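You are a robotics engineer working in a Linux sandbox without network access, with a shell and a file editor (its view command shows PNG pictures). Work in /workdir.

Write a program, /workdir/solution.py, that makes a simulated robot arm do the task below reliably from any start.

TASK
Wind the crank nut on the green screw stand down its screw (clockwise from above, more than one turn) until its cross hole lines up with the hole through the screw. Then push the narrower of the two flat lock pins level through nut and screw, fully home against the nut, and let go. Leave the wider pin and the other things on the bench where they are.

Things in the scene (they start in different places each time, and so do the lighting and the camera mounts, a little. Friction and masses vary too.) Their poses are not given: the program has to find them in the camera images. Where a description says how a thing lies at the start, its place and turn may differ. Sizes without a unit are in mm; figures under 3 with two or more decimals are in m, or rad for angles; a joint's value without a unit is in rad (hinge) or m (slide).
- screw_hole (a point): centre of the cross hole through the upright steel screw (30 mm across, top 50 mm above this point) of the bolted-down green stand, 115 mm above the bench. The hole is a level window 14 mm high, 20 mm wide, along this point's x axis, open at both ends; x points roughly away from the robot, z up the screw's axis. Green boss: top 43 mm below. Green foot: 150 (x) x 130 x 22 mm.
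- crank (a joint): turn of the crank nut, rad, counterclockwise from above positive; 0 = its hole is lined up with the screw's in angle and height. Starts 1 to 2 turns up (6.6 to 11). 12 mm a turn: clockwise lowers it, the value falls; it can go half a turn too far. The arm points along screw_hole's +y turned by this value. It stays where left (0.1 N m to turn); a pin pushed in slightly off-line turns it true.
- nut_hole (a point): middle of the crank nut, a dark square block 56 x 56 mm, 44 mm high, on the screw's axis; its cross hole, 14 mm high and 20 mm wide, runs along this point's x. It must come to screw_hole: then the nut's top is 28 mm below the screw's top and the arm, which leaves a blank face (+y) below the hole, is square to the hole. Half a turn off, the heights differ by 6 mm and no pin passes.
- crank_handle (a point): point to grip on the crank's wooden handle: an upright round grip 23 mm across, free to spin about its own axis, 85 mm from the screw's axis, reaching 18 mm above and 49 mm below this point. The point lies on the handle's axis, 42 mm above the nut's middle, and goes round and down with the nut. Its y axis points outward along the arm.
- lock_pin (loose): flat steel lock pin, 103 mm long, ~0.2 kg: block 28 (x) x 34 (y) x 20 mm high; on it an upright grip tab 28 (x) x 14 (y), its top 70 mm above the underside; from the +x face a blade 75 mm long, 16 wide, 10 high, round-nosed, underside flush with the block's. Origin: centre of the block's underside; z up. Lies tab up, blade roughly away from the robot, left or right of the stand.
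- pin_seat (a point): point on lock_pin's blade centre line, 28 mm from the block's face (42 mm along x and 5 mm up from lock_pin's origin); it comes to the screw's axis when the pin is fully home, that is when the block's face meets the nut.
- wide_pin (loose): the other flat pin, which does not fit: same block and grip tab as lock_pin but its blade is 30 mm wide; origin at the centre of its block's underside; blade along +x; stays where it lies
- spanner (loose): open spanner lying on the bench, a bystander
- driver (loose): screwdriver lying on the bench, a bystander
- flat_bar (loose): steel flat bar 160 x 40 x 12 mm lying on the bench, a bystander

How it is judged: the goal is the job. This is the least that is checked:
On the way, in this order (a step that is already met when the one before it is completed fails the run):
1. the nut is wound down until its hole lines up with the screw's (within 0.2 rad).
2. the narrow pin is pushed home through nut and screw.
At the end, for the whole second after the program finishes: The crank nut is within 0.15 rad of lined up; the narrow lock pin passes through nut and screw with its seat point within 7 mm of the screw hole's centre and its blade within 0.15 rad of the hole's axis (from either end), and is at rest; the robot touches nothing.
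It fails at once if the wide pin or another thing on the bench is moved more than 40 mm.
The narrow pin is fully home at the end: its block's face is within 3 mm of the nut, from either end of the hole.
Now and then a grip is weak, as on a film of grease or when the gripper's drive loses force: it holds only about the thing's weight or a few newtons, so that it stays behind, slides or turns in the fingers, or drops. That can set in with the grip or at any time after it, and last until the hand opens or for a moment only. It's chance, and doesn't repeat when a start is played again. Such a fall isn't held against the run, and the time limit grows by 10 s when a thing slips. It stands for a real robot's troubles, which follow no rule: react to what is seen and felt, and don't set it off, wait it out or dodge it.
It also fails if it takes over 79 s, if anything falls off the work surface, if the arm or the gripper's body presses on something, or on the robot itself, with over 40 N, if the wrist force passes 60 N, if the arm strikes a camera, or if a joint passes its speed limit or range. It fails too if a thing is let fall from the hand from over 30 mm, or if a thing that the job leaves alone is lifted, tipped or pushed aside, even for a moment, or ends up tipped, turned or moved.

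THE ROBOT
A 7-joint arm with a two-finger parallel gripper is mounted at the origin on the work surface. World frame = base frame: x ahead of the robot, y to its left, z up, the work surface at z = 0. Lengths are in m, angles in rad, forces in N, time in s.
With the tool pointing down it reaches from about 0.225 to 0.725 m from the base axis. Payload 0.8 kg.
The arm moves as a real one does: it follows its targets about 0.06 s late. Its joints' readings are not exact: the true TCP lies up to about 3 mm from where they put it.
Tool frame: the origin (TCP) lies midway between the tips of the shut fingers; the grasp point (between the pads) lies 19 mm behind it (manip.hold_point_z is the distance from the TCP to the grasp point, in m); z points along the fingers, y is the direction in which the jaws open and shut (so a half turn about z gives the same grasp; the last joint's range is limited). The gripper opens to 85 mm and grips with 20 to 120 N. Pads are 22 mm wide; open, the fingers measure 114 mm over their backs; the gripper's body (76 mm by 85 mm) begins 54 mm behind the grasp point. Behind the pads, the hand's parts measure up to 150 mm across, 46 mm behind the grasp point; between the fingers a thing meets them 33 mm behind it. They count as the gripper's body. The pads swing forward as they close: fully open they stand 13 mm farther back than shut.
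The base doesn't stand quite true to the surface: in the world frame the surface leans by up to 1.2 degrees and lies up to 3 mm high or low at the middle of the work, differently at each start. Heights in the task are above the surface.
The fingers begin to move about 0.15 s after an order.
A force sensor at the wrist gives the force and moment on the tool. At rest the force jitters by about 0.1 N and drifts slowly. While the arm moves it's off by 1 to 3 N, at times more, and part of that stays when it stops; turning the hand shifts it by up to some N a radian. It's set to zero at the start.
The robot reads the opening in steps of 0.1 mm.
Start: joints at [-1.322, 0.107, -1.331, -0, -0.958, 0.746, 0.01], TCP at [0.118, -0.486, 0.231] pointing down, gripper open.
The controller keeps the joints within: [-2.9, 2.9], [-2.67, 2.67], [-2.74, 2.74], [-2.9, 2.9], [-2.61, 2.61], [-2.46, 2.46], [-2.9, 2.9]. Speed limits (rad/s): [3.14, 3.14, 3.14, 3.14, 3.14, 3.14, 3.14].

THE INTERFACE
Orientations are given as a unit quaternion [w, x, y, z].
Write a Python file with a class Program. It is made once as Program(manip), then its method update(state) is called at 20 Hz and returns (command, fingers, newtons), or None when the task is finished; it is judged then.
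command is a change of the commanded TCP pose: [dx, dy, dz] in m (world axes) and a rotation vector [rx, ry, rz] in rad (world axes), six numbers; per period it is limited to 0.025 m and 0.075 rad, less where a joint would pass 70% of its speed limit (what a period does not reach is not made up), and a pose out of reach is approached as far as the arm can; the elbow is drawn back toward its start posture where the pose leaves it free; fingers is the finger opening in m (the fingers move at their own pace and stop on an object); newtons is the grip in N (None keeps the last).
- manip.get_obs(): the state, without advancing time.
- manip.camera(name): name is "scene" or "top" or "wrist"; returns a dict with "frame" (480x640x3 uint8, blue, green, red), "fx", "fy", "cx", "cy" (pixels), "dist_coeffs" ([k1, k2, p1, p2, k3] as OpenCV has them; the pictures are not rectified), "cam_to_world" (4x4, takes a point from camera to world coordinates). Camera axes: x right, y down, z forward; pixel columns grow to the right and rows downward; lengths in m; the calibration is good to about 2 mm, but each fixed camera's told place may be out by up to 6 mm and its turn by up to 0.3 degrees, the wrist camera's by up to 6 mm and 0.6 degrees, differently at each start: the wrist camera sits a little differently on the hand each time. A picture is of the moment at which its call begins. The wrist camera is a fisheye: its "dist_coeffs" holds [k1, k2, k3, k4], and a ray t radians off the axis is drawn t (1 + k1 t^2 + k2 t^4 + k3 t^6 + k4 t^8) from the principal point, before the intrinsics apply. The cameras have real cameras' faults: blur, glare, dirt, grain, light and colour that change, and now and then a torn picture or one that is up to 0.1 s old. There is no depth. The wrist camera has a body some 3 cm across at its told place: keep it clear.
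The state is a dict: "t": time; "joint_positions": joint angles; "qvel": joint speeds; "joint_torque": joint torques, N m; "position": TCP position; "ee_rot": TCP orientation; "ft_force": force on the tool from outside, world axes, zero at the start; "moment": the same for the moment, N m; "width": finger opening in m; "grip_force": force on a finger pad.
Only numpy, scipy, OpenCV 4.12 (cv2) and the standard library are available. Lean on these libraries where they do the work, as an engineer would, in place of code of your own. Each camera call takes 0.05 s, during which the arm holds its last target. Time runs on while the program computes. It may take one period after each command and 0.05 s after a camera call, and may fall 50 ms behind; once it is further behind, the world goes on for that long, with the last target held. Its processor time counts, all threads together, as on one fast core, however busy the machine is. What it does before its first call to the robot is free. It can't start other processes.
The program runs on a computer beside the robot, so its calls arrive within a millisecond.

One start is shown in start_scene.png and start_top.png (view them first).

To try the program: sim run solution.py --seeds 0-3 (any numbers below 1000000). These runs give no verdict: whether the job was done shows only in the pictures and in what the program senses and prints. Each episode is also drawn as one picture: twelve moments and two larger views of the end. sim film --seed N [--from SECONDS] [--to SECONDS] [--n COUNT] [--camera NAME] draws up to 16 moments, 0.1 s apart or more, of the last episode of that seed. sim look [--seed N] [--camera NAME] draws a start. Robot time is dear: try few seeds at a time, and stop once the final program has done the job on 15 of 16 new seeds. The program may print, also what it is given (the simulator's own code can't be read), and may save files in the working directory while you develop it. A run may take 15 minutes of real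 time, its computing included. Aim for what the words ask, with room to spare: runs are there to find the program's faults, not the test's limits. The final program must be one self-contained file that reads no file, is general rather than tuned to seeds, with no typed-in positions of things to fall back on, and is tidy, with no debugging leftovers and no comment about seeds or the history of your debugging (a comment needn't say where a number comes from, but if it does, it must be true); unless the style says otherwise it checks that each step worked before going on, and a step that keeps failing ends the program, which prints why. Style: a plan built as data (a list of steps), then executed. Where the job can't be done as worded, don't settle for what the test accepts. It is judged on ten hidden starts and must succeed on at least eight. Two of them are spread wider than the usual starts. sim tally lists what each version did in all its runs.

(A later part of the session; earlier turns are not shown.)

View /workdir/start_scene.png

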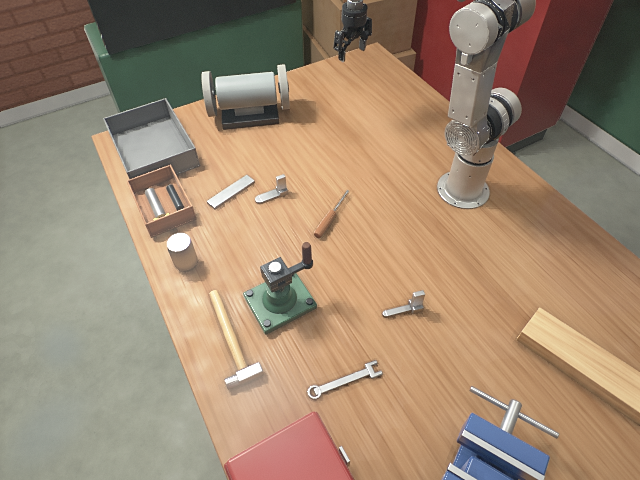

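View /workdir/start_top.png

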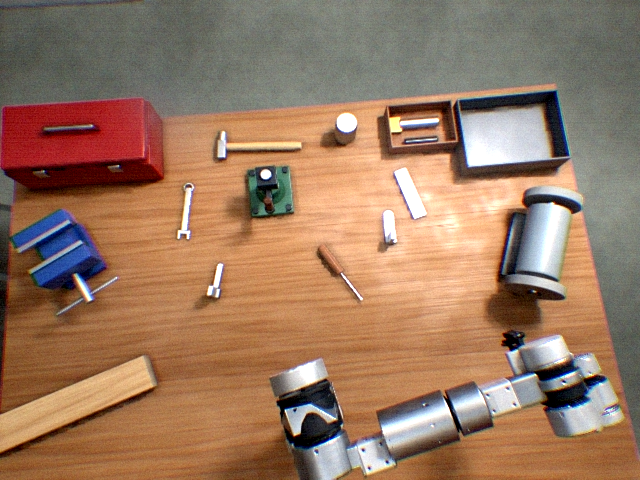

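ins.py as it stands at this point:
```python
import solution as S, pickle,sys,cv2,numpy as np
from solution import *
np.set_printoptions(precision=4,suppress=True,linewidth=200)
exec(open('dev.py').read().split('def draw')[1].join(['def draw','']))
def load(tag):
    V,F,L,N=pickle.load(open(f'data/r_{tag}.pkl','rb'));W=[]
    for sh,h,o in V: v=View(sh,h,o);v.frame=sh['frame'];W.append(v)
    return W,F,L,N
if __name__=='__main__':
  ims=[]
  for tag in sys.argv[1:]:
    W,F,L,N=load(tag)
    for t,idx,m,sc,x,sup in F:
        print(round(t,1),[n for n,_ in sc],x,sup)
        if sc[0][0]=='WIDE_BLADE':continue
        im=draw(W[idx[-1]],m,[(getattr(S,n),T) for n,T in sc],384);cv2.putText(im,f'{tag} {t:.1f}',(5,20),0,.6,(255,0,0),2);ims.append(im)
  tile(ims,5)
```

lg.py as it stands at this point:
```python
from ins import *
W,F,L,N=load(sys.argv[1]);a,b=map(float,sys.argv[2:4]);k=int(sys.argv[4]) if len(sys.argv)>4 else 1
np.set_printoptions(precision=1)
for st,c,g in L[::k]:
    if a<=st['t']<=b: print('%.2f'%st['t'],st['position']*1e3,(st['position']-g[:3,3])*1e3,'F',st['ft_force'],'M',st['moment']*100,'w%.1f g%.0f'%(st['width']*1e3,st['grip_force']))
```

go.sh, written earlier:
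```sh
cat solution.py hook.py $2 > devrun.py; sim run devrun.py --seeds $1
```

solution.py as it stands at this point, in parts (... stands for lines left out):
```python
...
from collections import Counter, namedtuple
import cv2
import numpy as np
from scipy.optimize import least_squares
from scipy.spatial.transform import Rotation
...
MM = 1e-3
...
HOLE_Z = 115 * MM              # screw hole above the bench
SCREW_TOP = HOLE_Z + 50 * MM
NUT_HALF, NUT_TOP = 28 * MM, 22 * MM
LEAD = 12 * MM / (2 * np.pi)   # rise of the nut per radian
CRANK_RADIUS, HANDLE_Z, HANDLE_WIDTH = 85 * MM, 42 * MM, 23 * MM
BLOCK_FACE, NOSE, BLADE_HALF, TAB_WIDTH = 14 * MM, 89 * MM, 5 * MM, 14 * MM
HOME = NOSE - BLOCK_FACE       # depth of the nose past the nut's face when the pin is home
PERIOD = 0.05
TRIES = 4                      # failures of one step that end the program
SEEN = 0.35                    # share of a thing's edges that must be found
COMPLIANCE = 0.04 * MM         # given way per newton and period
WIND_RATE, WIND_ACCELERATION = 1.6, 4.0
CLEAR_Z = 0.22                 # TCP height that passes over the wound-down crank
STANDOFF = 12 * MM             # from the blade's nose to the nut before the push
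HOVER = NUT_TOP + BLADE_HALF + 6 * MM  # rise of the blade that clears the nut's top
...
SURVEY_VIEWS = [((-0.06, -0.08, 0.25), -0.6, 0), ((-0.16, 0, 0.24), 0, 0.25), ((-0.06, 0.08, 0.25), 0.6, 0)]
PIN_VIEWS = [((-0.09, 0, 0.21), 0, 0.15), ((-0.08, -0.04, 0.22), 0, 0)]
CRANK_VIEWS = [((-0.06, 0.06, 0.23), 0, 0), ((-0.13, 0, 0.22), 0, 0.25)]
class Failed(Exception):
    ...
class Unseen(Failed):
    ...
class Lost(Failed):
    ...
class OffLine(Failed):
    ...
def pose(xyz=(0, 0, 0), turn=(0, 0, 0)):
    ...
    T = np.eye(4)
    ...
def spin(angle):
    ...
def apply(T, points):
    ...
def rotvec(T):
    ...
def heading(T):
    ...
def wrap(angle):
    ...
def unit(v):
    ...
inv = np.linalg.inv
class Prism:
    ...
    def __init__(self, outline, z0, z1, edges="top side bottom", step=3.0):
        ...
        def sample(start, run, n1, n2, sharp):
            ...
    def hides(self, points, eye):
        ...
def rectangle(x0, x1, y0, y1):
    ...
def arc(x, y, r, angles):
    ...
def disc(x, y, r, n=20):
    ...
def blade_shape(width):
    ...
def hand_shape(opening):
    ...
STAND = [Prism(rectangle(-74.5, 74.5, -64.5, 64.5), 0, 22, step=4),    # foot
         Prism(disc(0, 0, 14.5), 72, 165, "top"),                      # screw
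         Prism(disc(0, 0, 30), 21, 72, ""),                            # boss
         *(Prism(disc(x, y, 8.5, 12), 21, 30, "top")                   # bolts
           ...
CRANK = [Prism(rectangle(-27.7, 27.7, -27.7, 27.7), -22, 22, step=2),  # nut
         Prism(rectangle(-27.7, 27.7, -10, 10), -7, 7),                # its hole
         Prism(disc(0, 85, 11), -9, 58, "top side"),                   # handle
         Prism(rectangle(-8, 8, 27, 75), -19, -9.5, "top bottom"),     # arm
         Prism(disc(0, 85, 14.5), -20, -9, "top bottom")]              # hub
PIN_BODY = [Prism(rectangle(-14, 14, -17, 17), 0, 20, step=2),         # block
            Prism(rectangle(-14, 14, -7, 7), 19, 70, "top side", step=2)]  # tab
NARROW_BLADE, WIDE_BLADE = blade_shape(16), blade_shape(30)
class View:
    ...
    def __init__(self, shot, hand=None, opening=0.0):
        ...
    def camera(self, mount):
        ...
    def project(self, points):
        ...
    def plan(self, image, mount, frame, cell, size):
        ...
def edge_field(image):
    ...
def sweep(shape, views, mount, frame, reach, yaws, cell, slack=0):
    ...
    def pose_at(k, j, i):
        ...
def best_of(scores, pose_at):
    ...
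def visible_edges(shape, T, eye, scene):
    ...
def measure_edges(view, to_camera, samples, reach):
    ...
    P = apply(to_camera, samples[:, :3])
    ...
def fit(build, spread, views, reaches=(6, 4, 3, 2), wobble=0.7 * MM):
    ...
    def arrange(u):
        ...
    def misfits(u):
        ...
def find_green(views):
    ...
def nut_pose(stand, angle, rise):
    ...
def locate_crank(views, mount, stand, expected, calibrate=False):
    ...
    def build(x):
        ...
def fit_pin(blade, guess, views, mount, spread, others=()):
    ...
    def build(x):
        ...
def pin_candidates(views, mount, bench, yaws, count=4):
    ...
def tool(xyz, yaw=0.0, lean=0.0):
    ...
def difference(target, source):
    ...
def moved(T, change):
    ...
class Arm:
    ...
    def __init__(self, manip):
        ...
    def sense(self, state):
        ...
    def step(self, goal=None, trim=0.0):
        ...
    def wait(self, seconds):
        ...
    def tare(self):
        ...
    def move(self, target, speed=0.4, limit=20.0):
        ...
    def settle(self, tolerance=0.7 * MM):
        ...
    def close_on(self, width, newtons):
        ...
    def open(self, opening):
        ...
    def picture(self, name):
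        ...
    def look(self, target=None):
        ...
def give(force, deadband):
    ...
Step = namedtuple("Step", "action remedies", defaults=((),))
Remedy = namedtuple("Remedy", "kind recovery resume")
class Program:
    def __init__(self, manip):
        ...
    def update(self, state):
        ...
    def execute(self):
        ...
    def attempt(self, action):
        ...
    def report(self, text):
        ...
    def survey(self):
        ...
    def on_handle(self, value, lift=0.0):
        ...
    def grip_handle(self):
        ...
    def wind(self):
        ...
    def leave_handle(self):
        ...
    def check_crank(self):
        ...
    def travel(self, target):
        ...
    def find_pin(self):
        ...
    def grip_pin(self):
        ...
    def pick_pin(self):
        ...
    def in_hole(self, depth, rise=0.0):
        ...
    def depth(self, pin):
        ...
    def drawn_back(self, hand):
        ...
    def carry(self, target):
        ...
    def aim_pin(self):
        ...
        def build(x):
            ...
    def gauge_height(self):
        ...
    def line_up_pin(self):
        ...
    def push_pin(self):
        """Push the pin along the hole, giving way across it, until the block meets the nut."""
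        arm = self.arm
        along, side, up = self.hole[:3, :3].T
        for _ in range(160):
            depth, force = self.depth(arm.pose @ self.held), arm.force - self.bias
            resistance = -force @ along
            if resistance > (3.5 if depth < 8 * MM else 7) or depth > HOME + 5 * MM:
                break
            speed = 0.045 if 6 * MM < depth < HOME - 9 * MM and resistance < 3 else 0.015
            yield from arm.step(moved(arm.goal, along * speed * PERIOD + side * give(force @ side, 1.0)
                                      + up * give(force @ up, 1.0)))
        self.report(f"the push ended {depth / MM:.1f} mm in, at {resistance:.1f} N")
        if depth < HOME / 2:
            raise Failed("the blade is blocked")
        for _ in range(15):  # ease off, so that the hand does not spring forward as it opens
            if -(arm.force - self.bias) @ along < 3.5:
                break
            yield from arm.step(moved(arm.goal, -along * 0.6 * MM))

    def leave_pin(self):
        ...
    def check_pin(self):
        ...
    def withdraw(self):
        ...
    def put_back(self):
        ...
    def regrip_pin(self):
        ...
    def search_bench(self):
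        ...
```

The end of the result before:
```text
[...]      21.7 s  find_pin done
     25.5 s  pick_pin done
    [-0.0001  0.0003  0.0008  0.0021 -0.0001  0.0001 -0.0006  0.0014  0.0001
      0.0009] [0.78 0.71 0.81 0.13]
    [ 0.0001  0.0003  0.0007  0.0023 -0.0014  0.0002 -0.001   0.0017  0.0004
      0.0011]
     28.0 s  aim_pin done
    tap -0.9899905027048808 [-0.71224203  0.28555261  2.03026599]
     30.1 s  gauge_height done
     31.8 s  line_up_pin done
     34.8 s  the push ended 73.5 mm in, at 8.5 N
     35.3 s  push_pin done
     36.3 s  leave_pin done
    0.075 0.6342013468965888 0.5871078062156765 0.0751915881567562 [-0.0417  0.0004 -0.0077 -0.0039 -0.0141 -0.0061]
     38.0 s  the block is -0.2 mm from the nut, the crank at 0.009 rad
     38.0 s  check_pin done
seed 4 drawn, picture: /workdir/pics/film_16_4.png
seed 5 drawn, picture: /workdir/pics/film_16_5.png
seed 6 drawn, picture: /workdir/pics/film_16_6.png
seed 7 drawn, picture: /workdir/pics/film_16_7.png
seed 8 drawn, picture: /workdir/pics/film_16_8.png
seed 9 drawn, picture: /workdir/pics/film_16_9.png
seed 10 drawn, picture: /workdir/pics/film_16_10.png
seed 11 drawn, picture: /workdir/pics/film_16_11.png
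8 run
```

```bash
cd /workdir; cat > ends.py <<'E'
from ins import *
ims=[]
for tag in sys.argv[1:]:
    W,F,L,N=load(tag)
    t0=[t for t,n in N if n.startswith('line_up_pin done')];t1=[t for t,n in N if n.startswith('the push ended')]
    if t0 and t1:
        f=np.array([st['ft_force'] for st,c,g in L if t0[-1]-.1<=st['t']<=t1[-1]-.6]);f=f-f[:3].mean(0)
        print(tag,'push force range',f.min(0).round(1),f.max(0).round(1),'max wind F',max(np.linalg.norm(st['ft_force']) for st,c,g in L if st['t']<19).round(1),'q range',np.min([st['joint_positions'] for st,c,g in L],0).round(1),np.max([st['joint_positions'] for st,c,g in L],0).round(1))
    im=W[-1].frame[40:280,150:390];im=cv2.resize((255*(im/255.)**.7).astype('uint8'),(480,480),interpolation=cv2.INTER_CUBIC);cv2.putText(im,tag,(5,20),0,.6,(255,0,0),2);ims.append(im)
tile(ims,4)
E
python3 ends.py 6256 7535 9585 3806 8021 0926 9941 0400; python3 lg.py 9941 25.8 28; sim film --seed 10 --from 26 --to 29 --n 8 --camera wrist;  sim tally
```

View /workdir/a.png

```text
6256 push force range [-0.8 -0.7 -1.1] [0.7 0.6 0.6] max wind F 7.1 q range [-1.3 -0.3 -1.9 -0.  -1.   0.2 -0.9] [-0.   0.7 -0.8  0.2 -0.7  0.9  0.5]
7535 push force range [-1.2 -0.6 -0.5] [0.8 0.8 0.5] max wind F 8.9 q range [-1.3 -0.2 -1.9 -0.1 -1.   0.2 -0.5] [ 0.6  0.7 -0.8  0.  -0.6  1.   0.5]
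9585 push force range [-0.8 -0.3 -1.4] [0.4 1.  0.4] max wind F 9.2 q range [-1.3 -0.4 -2.  -0.1 -1.1  0.3 -1.2] [ 0.3  0.7 -0.8  0.3 -0.7  1.   0.5]
3806 push force range [-1.1 -0.8 -0.8] [0.4 0.6 0.6] max wind F 8.2 q range [-1.3 -0.4 -2.  -0.  -1.1  0.2 -0.5] [ 0.   0.7 -0.9  0.2 -0.7  0.9  0.5]
8021 push force range [-1.1 -0.6 -1.1] [0.7 0.7 0.6] max wind F 8.2 q range [-1.3 -0.7 -2.1 -0.  -1.2  0.2 -0.4] [ 0.3  0.4 -1.1  0.1 -0.7  0.8  0.4]
0926 push force range [-0.9 -1.  -0.7] [0.7 0.6 0.6] max wind F 7.7 q range [-1.3 -0.3 -1.9 -0.3 -1.   0.3 -0.5] [ 0.8  0.7 -0.8  0.1 -0.6  0.9  1.6]
9941 push force range [-0.9 -0.7 -0.2] [0.9 0.6 1. ] max wind F 9.5 q range [-1.3 -0.5 -2.  -0.3 -1.1  0.3 -0.4] [ 0.8  0.6 -0.9  0.  -0.7  0.9  1.4]
0400 push force range [-1.1 -0.7 -0.8] [0.3 1.  0.4] max wind F 8.3 q range [-1.3 -0.5 -2.  -0.3 -1.1  0.3 -0.4] [ 0.6  0.5 -1.   0.  -0.7  0.8  1. ]
25.82 [498.8 285.4  31.8] [0.5 0.5 1. ] F [-0.1 -0.2  0.4] M [12.4 14.8  1.1] w45.0 g0
25.87 [498.6 285.2  31.5] [0.2 0.3 0.7] F [ 0.2 -0.1 -0.1] M [15.  16.8  2.5] w45.0 g0
25.92 [498.3 284.9  31.2] [-0.1  0.   0.4] F [-0.6 -0.4 -0.2] M [12.3 17.9  1.1] w45.0 g0
25.97 [498.5 285.1  31.4] [0.1 0.1 0.6] F [ 0.  -0.3 -0.2] M [14.2 17.1  0.5] w45.0 g0
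26.02 [498.7 285.3  31.7] [0.4 0.4 0.9] F [ 0.1 -0.   0.3] M [13.7 15.8  1.8] w45.0 g0
26.07 [498.6 285.3  31.6] [0.3 0.4 0.8] F [0.1 0.2 0.3] M [13.2 16.2  0.9] w45.0 g0
26.12 [498.4 285.   31.3] [0.  0.1 0.5] F [-0.1 -0.5 -0.5] M [13.7 17.6  0. ] w45.0 g0
26.17 [498.4 285.   31.3] [0.1 0.1 0.5] F [ 0.1 -0.7 -0.3] M [13.3 15.8  2.2] w45.0 g0
26.22 [498.6 285.2  31.6] [0.3 0.3 0.8] F [ 0.2  0.  -0.1] M [13.9 16.4  2.1] w45.0 g0
26.27 [498.6 285.3  31.7] [0.3 0.4 0.8] F [ 0.  -0.4  0. ] M [11.8 15.7  0.8] w45.0 g0
26.32 [498.5 285.1  31.4] [0.1 0.2 0.6] F [-0.  -0.7 -0.5] M [12.3 17.   1.8] w39.1 g0
26.37 [498.4 285.   31.3] [0.1 0.1 0.5] F [ 0.3 -0.7 -0.4] M [12.6 16.2  1.9] w31.8 g0
26.42 [498.6 285.2  31.5] [0.2 0.3 0.7] F [ 0.2 -0.5 -0.1] M [14.  16.6  4.2] w24.2 g0
26.47 [498.7 285.3  31.6] [0.3 0.4 0.8] F [-0.5 -0.8  0.1] M [11.2 19.6  1.8] w16.8 g0
26.52 [498.9 285.4  32.1] [0.6 0.5 1.3] F [ 0.5 -1.1 -1.1] M [19.8 26.2  1.6] w12.9 g98
26.57 [499.1 286.   31.8] [0.7 1.1 1. ] F [ 1.6 -0.5 -1.4] M [21.  21.2  6.6] w12.9 g98
26.62 [498.9 285.9  31.8] [0.5 1.  1. ] F [-0.1  0.4  0.1] M [28.7 19.3  7.1] w12.9 g99
26.67 [499.1 285.7  31.8] [0.7 0.8 0.6] F [ 0.6 -0.1  0.4] M [21.6 10.5  3.9] w12.9 g99
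26.72 [499.  285.6  31.8] [ 0.7  0.7 -0.7] F [ 0.3 -0.4  0.8] M [16.8  6.2  2.6] w12.9 g99
26.77 [498.9 285.5  31.7] [ 0.5  0.6 -2.8] F [ 0.1 -0.1  1.4] M [28.5  2.3  5.7] w13.6 g41
26.82 [498.4 285.2  31.7] [-0.   0.3 -5.6] F [ 0.6  0.4 -1.2] M [28.9 12.1  6.6] w13.9 g9
26.87 [497.2 283.9  32.7] [-1.3 -0.9 -8. ] F [-0.5 -1.  -2.2] M [21.6 15.2  2.4] w14.0 g6
26.92 [496.7 283.3  35.3] [-1.7 -1.5 -9.3] F [-0.1 -1.1 -1.3] M [20.5 15.1  4.1] w14.0 g6
26.97 [497.  283.3  39.4] [-1.5 -1.5 -9.5] F [-1.  -1.  -1.2] M [ 8.1 20.4 -4.5] w14.0 g5
27.02 [497.4 283.6  44.1] [-1.2 -1.2 -9.5] F [-1.1 -1.  -0.4] M [ 4.6 23.6 -2.5] w14.0 g5
27.07 [497.9 284.2  49.1] [-0.7 -0.6 -9.2] F [-0.3 -1.4 -0.4] M [ 6.2 22.9 -2.5] w14.0 g4
27.12 [498.3 284.6  54.3] [-0.4 -0.1 -8.8] F [-0.  -0.8 -0.4] M [ 7.1 20.8 -2.1] w14.0 g3
27.17 [498.6 284.8  59.4] [-0.2  0.1 -8.3] F [0.4 0.  0.6] M [ 4.7 24.4 -3.6] w13.9 g4
27.22 [498.7 285.   64.4] [-0.1  0.3 -7.7] F [ 0.1 -1.   0.2] M [ 7.  24.5 -0.4] w13.9 g5
27.27 [498.8 285.1  69.1] [-0.   0.4 -6.9] F [ 0.1 -0.1 -1.4] M [ 5.7 22.  -1.7] w13.7 g5
27.32 [498.9 285.2  73.5] [ 0.   0.6 -5.9] F [ 0.6 -0.2 -0.3] M [ 7.4 20.5 -1. ] w13.5 g5
27.37 [499.1 285.4  77.6] [ 0.2  0.7 -3.8] F [-0.5 -0.4 -0.4] M [ 9.9 17.8  0.1] w8.4 g0
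27.42 [499.8 286.   81.3] [ 0.9  1.3 -6.1] F [-0.1  0.3 -0.6] M [13.8 13.7  2. ] w1.0 g0
27.47 [499.9 286.1  84.1] [  1.    1.4 -13. ] F [0.8 0.8 0.2] M [17.1  9.3  0.9] w0.0 g0
27.52 [497.9 284.6  87.1] [ -0.9  -0.1 -22.6] F [ 0.3  0.1 -1.2] M [17.7 17.   1.4] w0.0 g0
27.57 [495.7 282.6  94.1] [ -3.2  -2.  -30.7] F [-0.9 -1.5 -1.6] M [12.6 25.6  2. ] w5.9 g0
27.62 [496.  282.6 106.9] [ -2.9  -2.  -34.3] F [-0.3 -1.4 -2.4] M [13.7 21.1  0.7] w13.4 g0
27.67 [497.9 284.  124. ] [ -1.   -0.7 -34.1] F [-0.4 -0.7  0.2] M [15.6 15.1  2.6] w20.8 g0
27.72 [499.2 284.9 142.4] [  0.3   0.2 -32.2] F [-0.7 -0.4  0.3] M [15. 15.  2.] w28.4 g0
27.77 [499.7 284.9 160.4] [  0.8   0.2 -29.2] F [-0.9 -1.   1. ] M [13.5 16.6  2.4] w35.8 g0
27.82 [499.9 284.7 177.5] [  1.    0.1 -24.9] F [-0.3 -1.   1.4] M [12.1 15.2  0.9] w43.2 g0
27.87 [500.2 284.9 193.2] [  1.3   0.3 -18.7] F [-0.2 -0.1  0.8] M [13.  16.2  1.5] w50.7 g0
27.92 [500.7 285.1 206.9] [  1.8   0.5 -11.1] F [-0.3 -1.1 -0.1] M [11.9 13.1  1.9] w58.1 g0
27.97 [501.2 285.2 217.4] [ 2.3  0.5 -2.6] F [ 0.1 -0.8  1. ] M [11.5 13.8  0.6] w65.3 g0
picture: /workdir/pics/part_0_10.png
version 1, probe0.py: 2 runs, on seeds 0-1; peak wrist force 1 N, highest fall 0 mm, largest shift of a thing to be left alone 0 mm
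version 2, probe1.py: 4 runs, on seeds 2-5; peak wrist force 1 N, highest fall 0 mm, largest shift of a thing to be left alone 0 mm
version 3, devrun.py: 2 runs, on seeds 2-3; peak wrist force 10 N, highest fall 1 mm, largest shift of a thing to be left alone 0 mm
version 4, devrun.py: 8 runs, on seeds 4-11; peak wrist force 10 N, highest fall 1 mm, largest shift of a thing to be left alone 0 mm
The program as it stands hasn't run.
```

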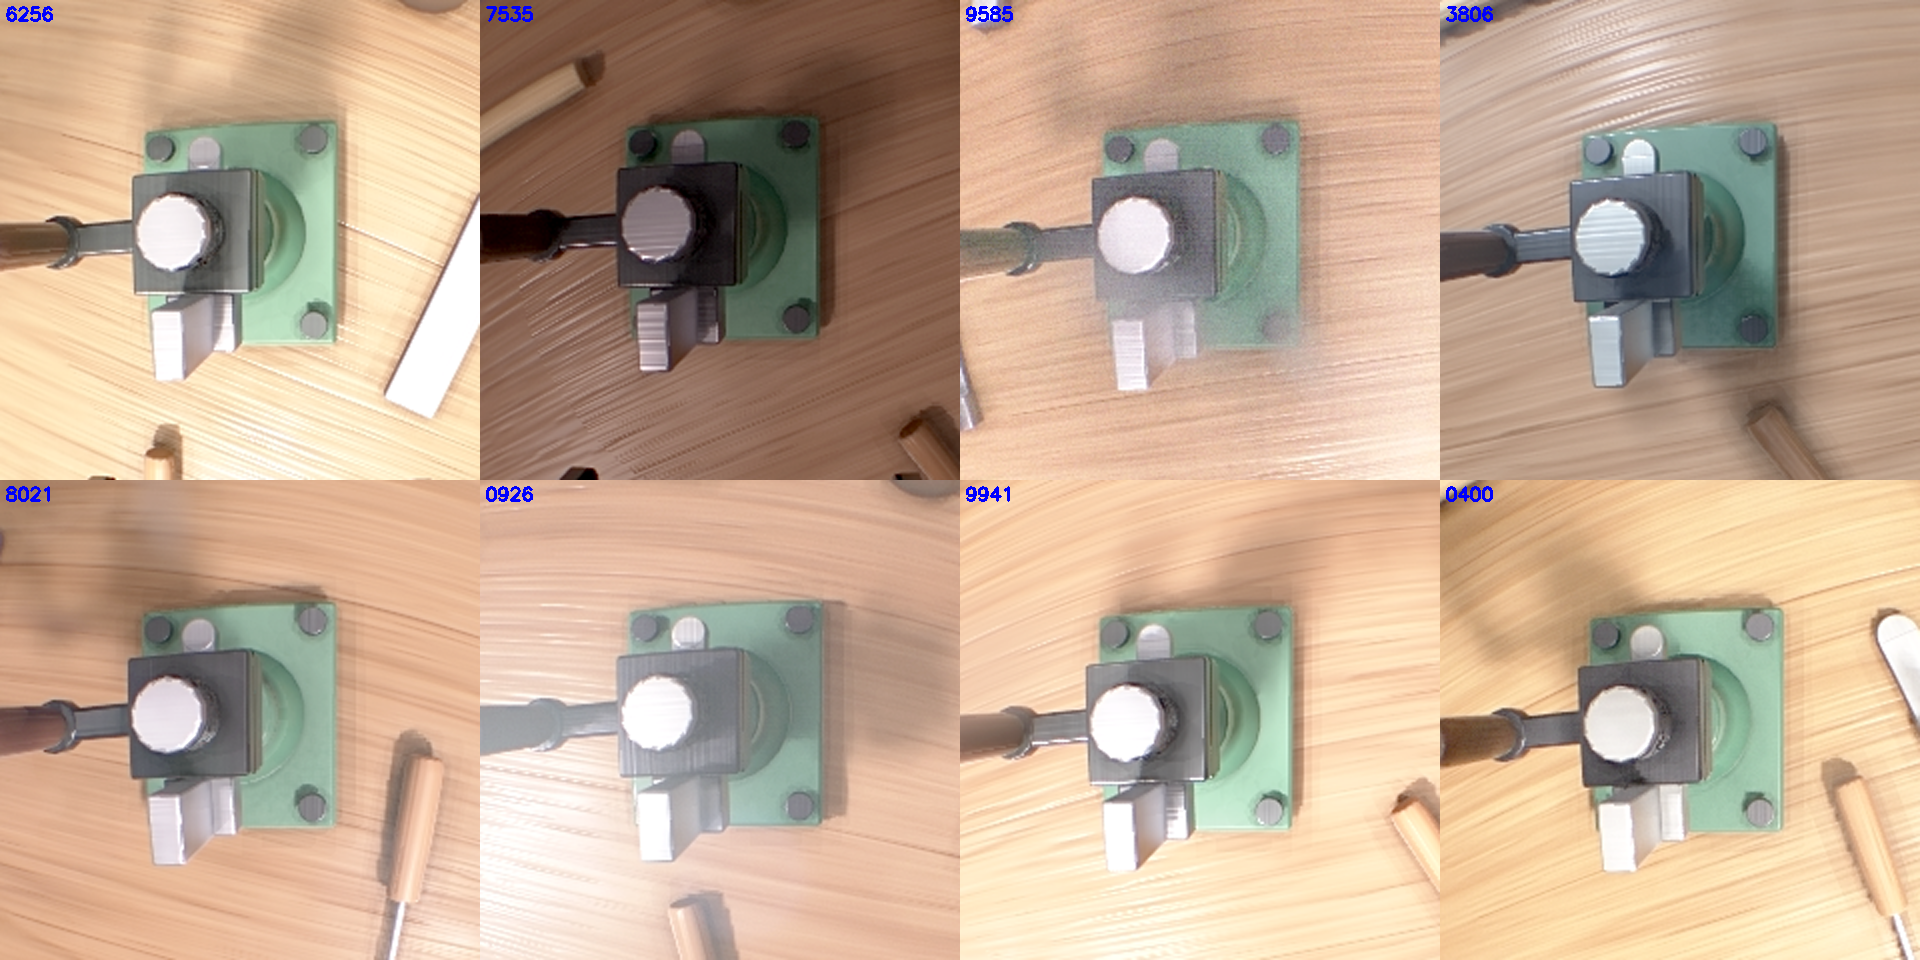

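```bash
cd /workdir; cat > inj.py <<'E'

_P2=Program
class Program(_P2):
    def update(s,st):
        c=_P2.update(s,st)
        if c is None: return c
        if not hasattr(s,'todo'): s.todo=list(FAULTS); s.on=None; s.since=0
        notes=[(t,n) for t,n in getattr(s,'notes',[]) if t>s.since]
        if s.todo and s.on is None:
            key,delay,dur,w=s.todo[0]
            ts=[t for t,n in notes if n.startswith(key)]
            if ts and st['t']>ts[0]+delay: s.on=(st['t']+dur,w); s.since=st['t']; s.todo.pop(0); print('INJECT',round(st['t'],2),st['position'].round(3))
        if s.on:
            if st['t']<s.on[0] and c[1]==0: c=(c[0],s.on[1],c[2])
            else: s.on=None
        return c
E
mk(){ (cat inj.py; echo "FAULTS=$1") > injx.py; sh go.sh $2 injx.py | grep -v '^ *\[\|^ *-\?0\.[0-9]* *\]\|^    0\.0' ; }
mk "[('pick_pin done',0.8,.5,.0145)]" 12-13; mk "[('aim_pin done',0.1,.5,.0145)]" 14-15
```

```text
seed 12: stopped at 89.00 s: out of time (89.0 s, 3.33 s of it while the program computed)
  peaks (forces smoothed over 0.04 s; joint_speed as a share of its limit): {'wrist_N': 8.17, 'joint_speed': 0.7}
  printed:
      5.8 s  the crank is 8.80 rad up
    tag 2977
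      5.8 s  survey done
      9.6 s  grip_handle done
     15.9 s  wind done
     16.9 s  leave_handle done
     18.9 s  the crank is at -0.006 rad
     18.9 s  check_crank done
     22.1 s  edges found: body 0.59, narrow blade 0.93, wide blade 0.28
     22.1 s  find_pin done
     25.9 s  pick_pin done
    INJECT 26.72 [0.381 0.172 0.13 ]
     27.4 s  aim_pin failed: it slipped out of the fingers
     28.8 s  search_bench done
     32.1 s  edges found: body 0.46, narrow blade 0.28, wide blade 0.90
     32.1 s  find_pin failed: this is not the narrow pin
     36.1 s  edges found: body 0.51, narrow blade 0.82, wide blade 0.30
     36.1 s  find_pin done
     39.8 s  pick_pin done
     40.9 s  aim_pin done
     43.4 s  gauge_height failed: the blade does not meet the nut's top
     46.1 s  put_back done
     48.6 s  edges found: body 0.45, narrow blade 0.86, wide blade 0.29
     48.6 s  find_pin done
     52.7 s  pick_pin done
     53.8 s  aim_pin done
     56.3 s  gauge_height failed: the blade does not meet the nut's top
     59.1 s  put_back done
     61.7 s  edges found: body 0.45, narrow blade 0.90, wide blade 0.32
     61.7 s  find_pin done
     65.7 s  pick_pin failed: it slipped out of the fingers
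     67.1 s  search_bench done
     70.2 s  edges found: body 0.47, narrow blade 0.31, wide blade 0.90
     70.2 s  find_pin failed: this is not the narrow pin
     74.2 s  edges found: body 0.44, narrow blade 0.79, wide blade 0.31
     74.2 s  find_pin done
     78.0 s  pick_pin done
     79.1 s  aim_pin failed: the pin has shifted in the fingers
     81.8 s  put_back done
     84.2 s  edges found: body 0.49, narrow blade 0.81, wide blade 0.28
     84.2 s  find_pin done
     88.0 s  pick_pin done
seed 13: ran (55.05 s, 2.05 s of it while the program computed)
  peaks (forces smoothed over 0.04 s; joint_speed as a share of its limit): {'wrist_N': 7.08, 'joint_speed': 0.72}
  printed:
      5.7 s  the crank is 6.94 rad up
    tag 8689
      5.7 s  survey done
     10.0 s  grip_handle done
     15.1 s  wind done
     16.1 s  leave_handle done
     18.2 s  the crank is at 0.003 rad
     18.2 s  check_crank done
     21.5 s  edges found: body 0.51, narrow blade 0.93, wide blade 0.56
     21.5 s  find_pin done
     25.6 s  pick_pin done
    INJECT 26.46 [ 0.471 -0.201  0.098]
     27.2 s  aim_pin failed: it slipped out of the fingers
     28.5 s  search_bench done
     31.8 s  edges found: body 0.47, narrow blade 0.82, wide blade 0.53
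     31.8 s  find_pin done
     35.3 s  pick_pin failed: the fingers closed to 0.0 mm
     35.7 s  put_back done
     38.5 s  edges found: body 0.45, narrow blade 0.84, wide blade 0.39
     38.5 s  find_pin done
     41.4 s  pick_pin failed: the fingers closed to 0.0 mm
     41.9 s  put_back done
     44.7 s  edges found: body 0.45, narrow blade 0.84, wide blade 0.36
     44.7 s  find_pin done
     47.6 s  pick_pin failed: the fingers closed to 0.0 mm
     48.1 s  put_back done
     50.9 s  edges found: body 0.46, narrow blade 0.84, wide blade 0.54
     50.9 s  find_pin done
     53.8 s  pick_pin failed: the fingers closed to 0.0 mm
     53.8 s  giving up: pick_pin keeps failing: the fingers closed to 0.0 mm
seed 12 drawn, picture: /workdir/pics/film_18_12.png
seed 13 drawn, picture: /workdir/pics/film_18_13.png
2 run
seed 14: ran (37.26 s, 1.36 s of it while the program computed)
  peaks (forces smoothed over 0.04 s; joint_speed as a share of its limit): {'wrist_N': 37.68, 'joint_speed': 0.42}
  printed:
      5.8 s  the crank is 8.12 rad up
    tag 9347
      5.8 s  survey done
     11.2 s  grip_handle done
     11.6 s  wind failed: the crank is stuck
     12.6 s  leave_handle done
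     14.6 s  the crank is at 8.113 rad
     14.6 s  check_crank failed: the holes are not lined up
     19.4 s  grip_handle done
     19.8 s  wind failed: the crank is stuck
     20.7 s  leave_handle done
     22.8 s  the crank is at 8.111 rad
     22.8 s  check_crank failed: the holes are not lined up
     27.5 s  grip_handle done
     27.9 s  wind failed: the crank is stuck
     28.8 s  leave_handle done
     30.9 s  the crank is at 8.109 rad
     30.9 s  check_crank failed: the holes are not lined up
     35.6 s  grip_handle done
     36.0 s  wind failed: the crank is stuck
     36.0 s  giving up: wind keeps failing: the crank is stuck
seed 15: ran (47.95 s, 2.3 s of it while the program computed)
  peaks (forces smoothed over 0.04 s; joint_speed as a share of its limit): {'wrist_N': 7.9, 'joint_speed': 0.45}
  printed:
      5.3 s  the crank is 6.93 rad up
    tag 6898
      5.3 s  survey done
      9.4 s  grip_handle done
     14.6 s  wind done
     15.5 s  leave_handle done
     17.6 s  the crank is at 0.007 rad
     17.6 s  check_crank done
     21.1 s  edges found: body 0.54, narrow blade 0.91, wide blade 0.22
     21.1 s  find_pin done
     24.8 s  pick_pin done
     26.8 s  aim_pin done
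    INJECT 27.09 [ 0.385 -0.038  0.173]
     27.8 s  gauge_height failed: it slipped out of the fingers
     29.1 s  search_bench done
     31.6 s  edges found: body 0.58, narrow blade 0.92, wide blade 0.13
     31.6 s  find_pin done
     35.3 s  pick_pin done
     36.4 s  aim_pin done
    tap 0.035868948523695016 [-0.19477005 -0.43965686  2.19351477]
     38.3 s  gauge_height done
     39.9 s  line_up_pin done
     42.9 s  the push ended 74.4 mm in, at 7.4 N
     43.2 s  push_pin done
     44.2 s  leave_pin done
     46.0 s  the block is -0.5 mm from the nut, the crank at 0.012 rad
     46.0 s  check_pin done
seed 14 drawn, picture: /workdir/pics/film_20_14.png
seed 15 drawn, picture: /workdir/pics/film_20_15.png
2 run
```

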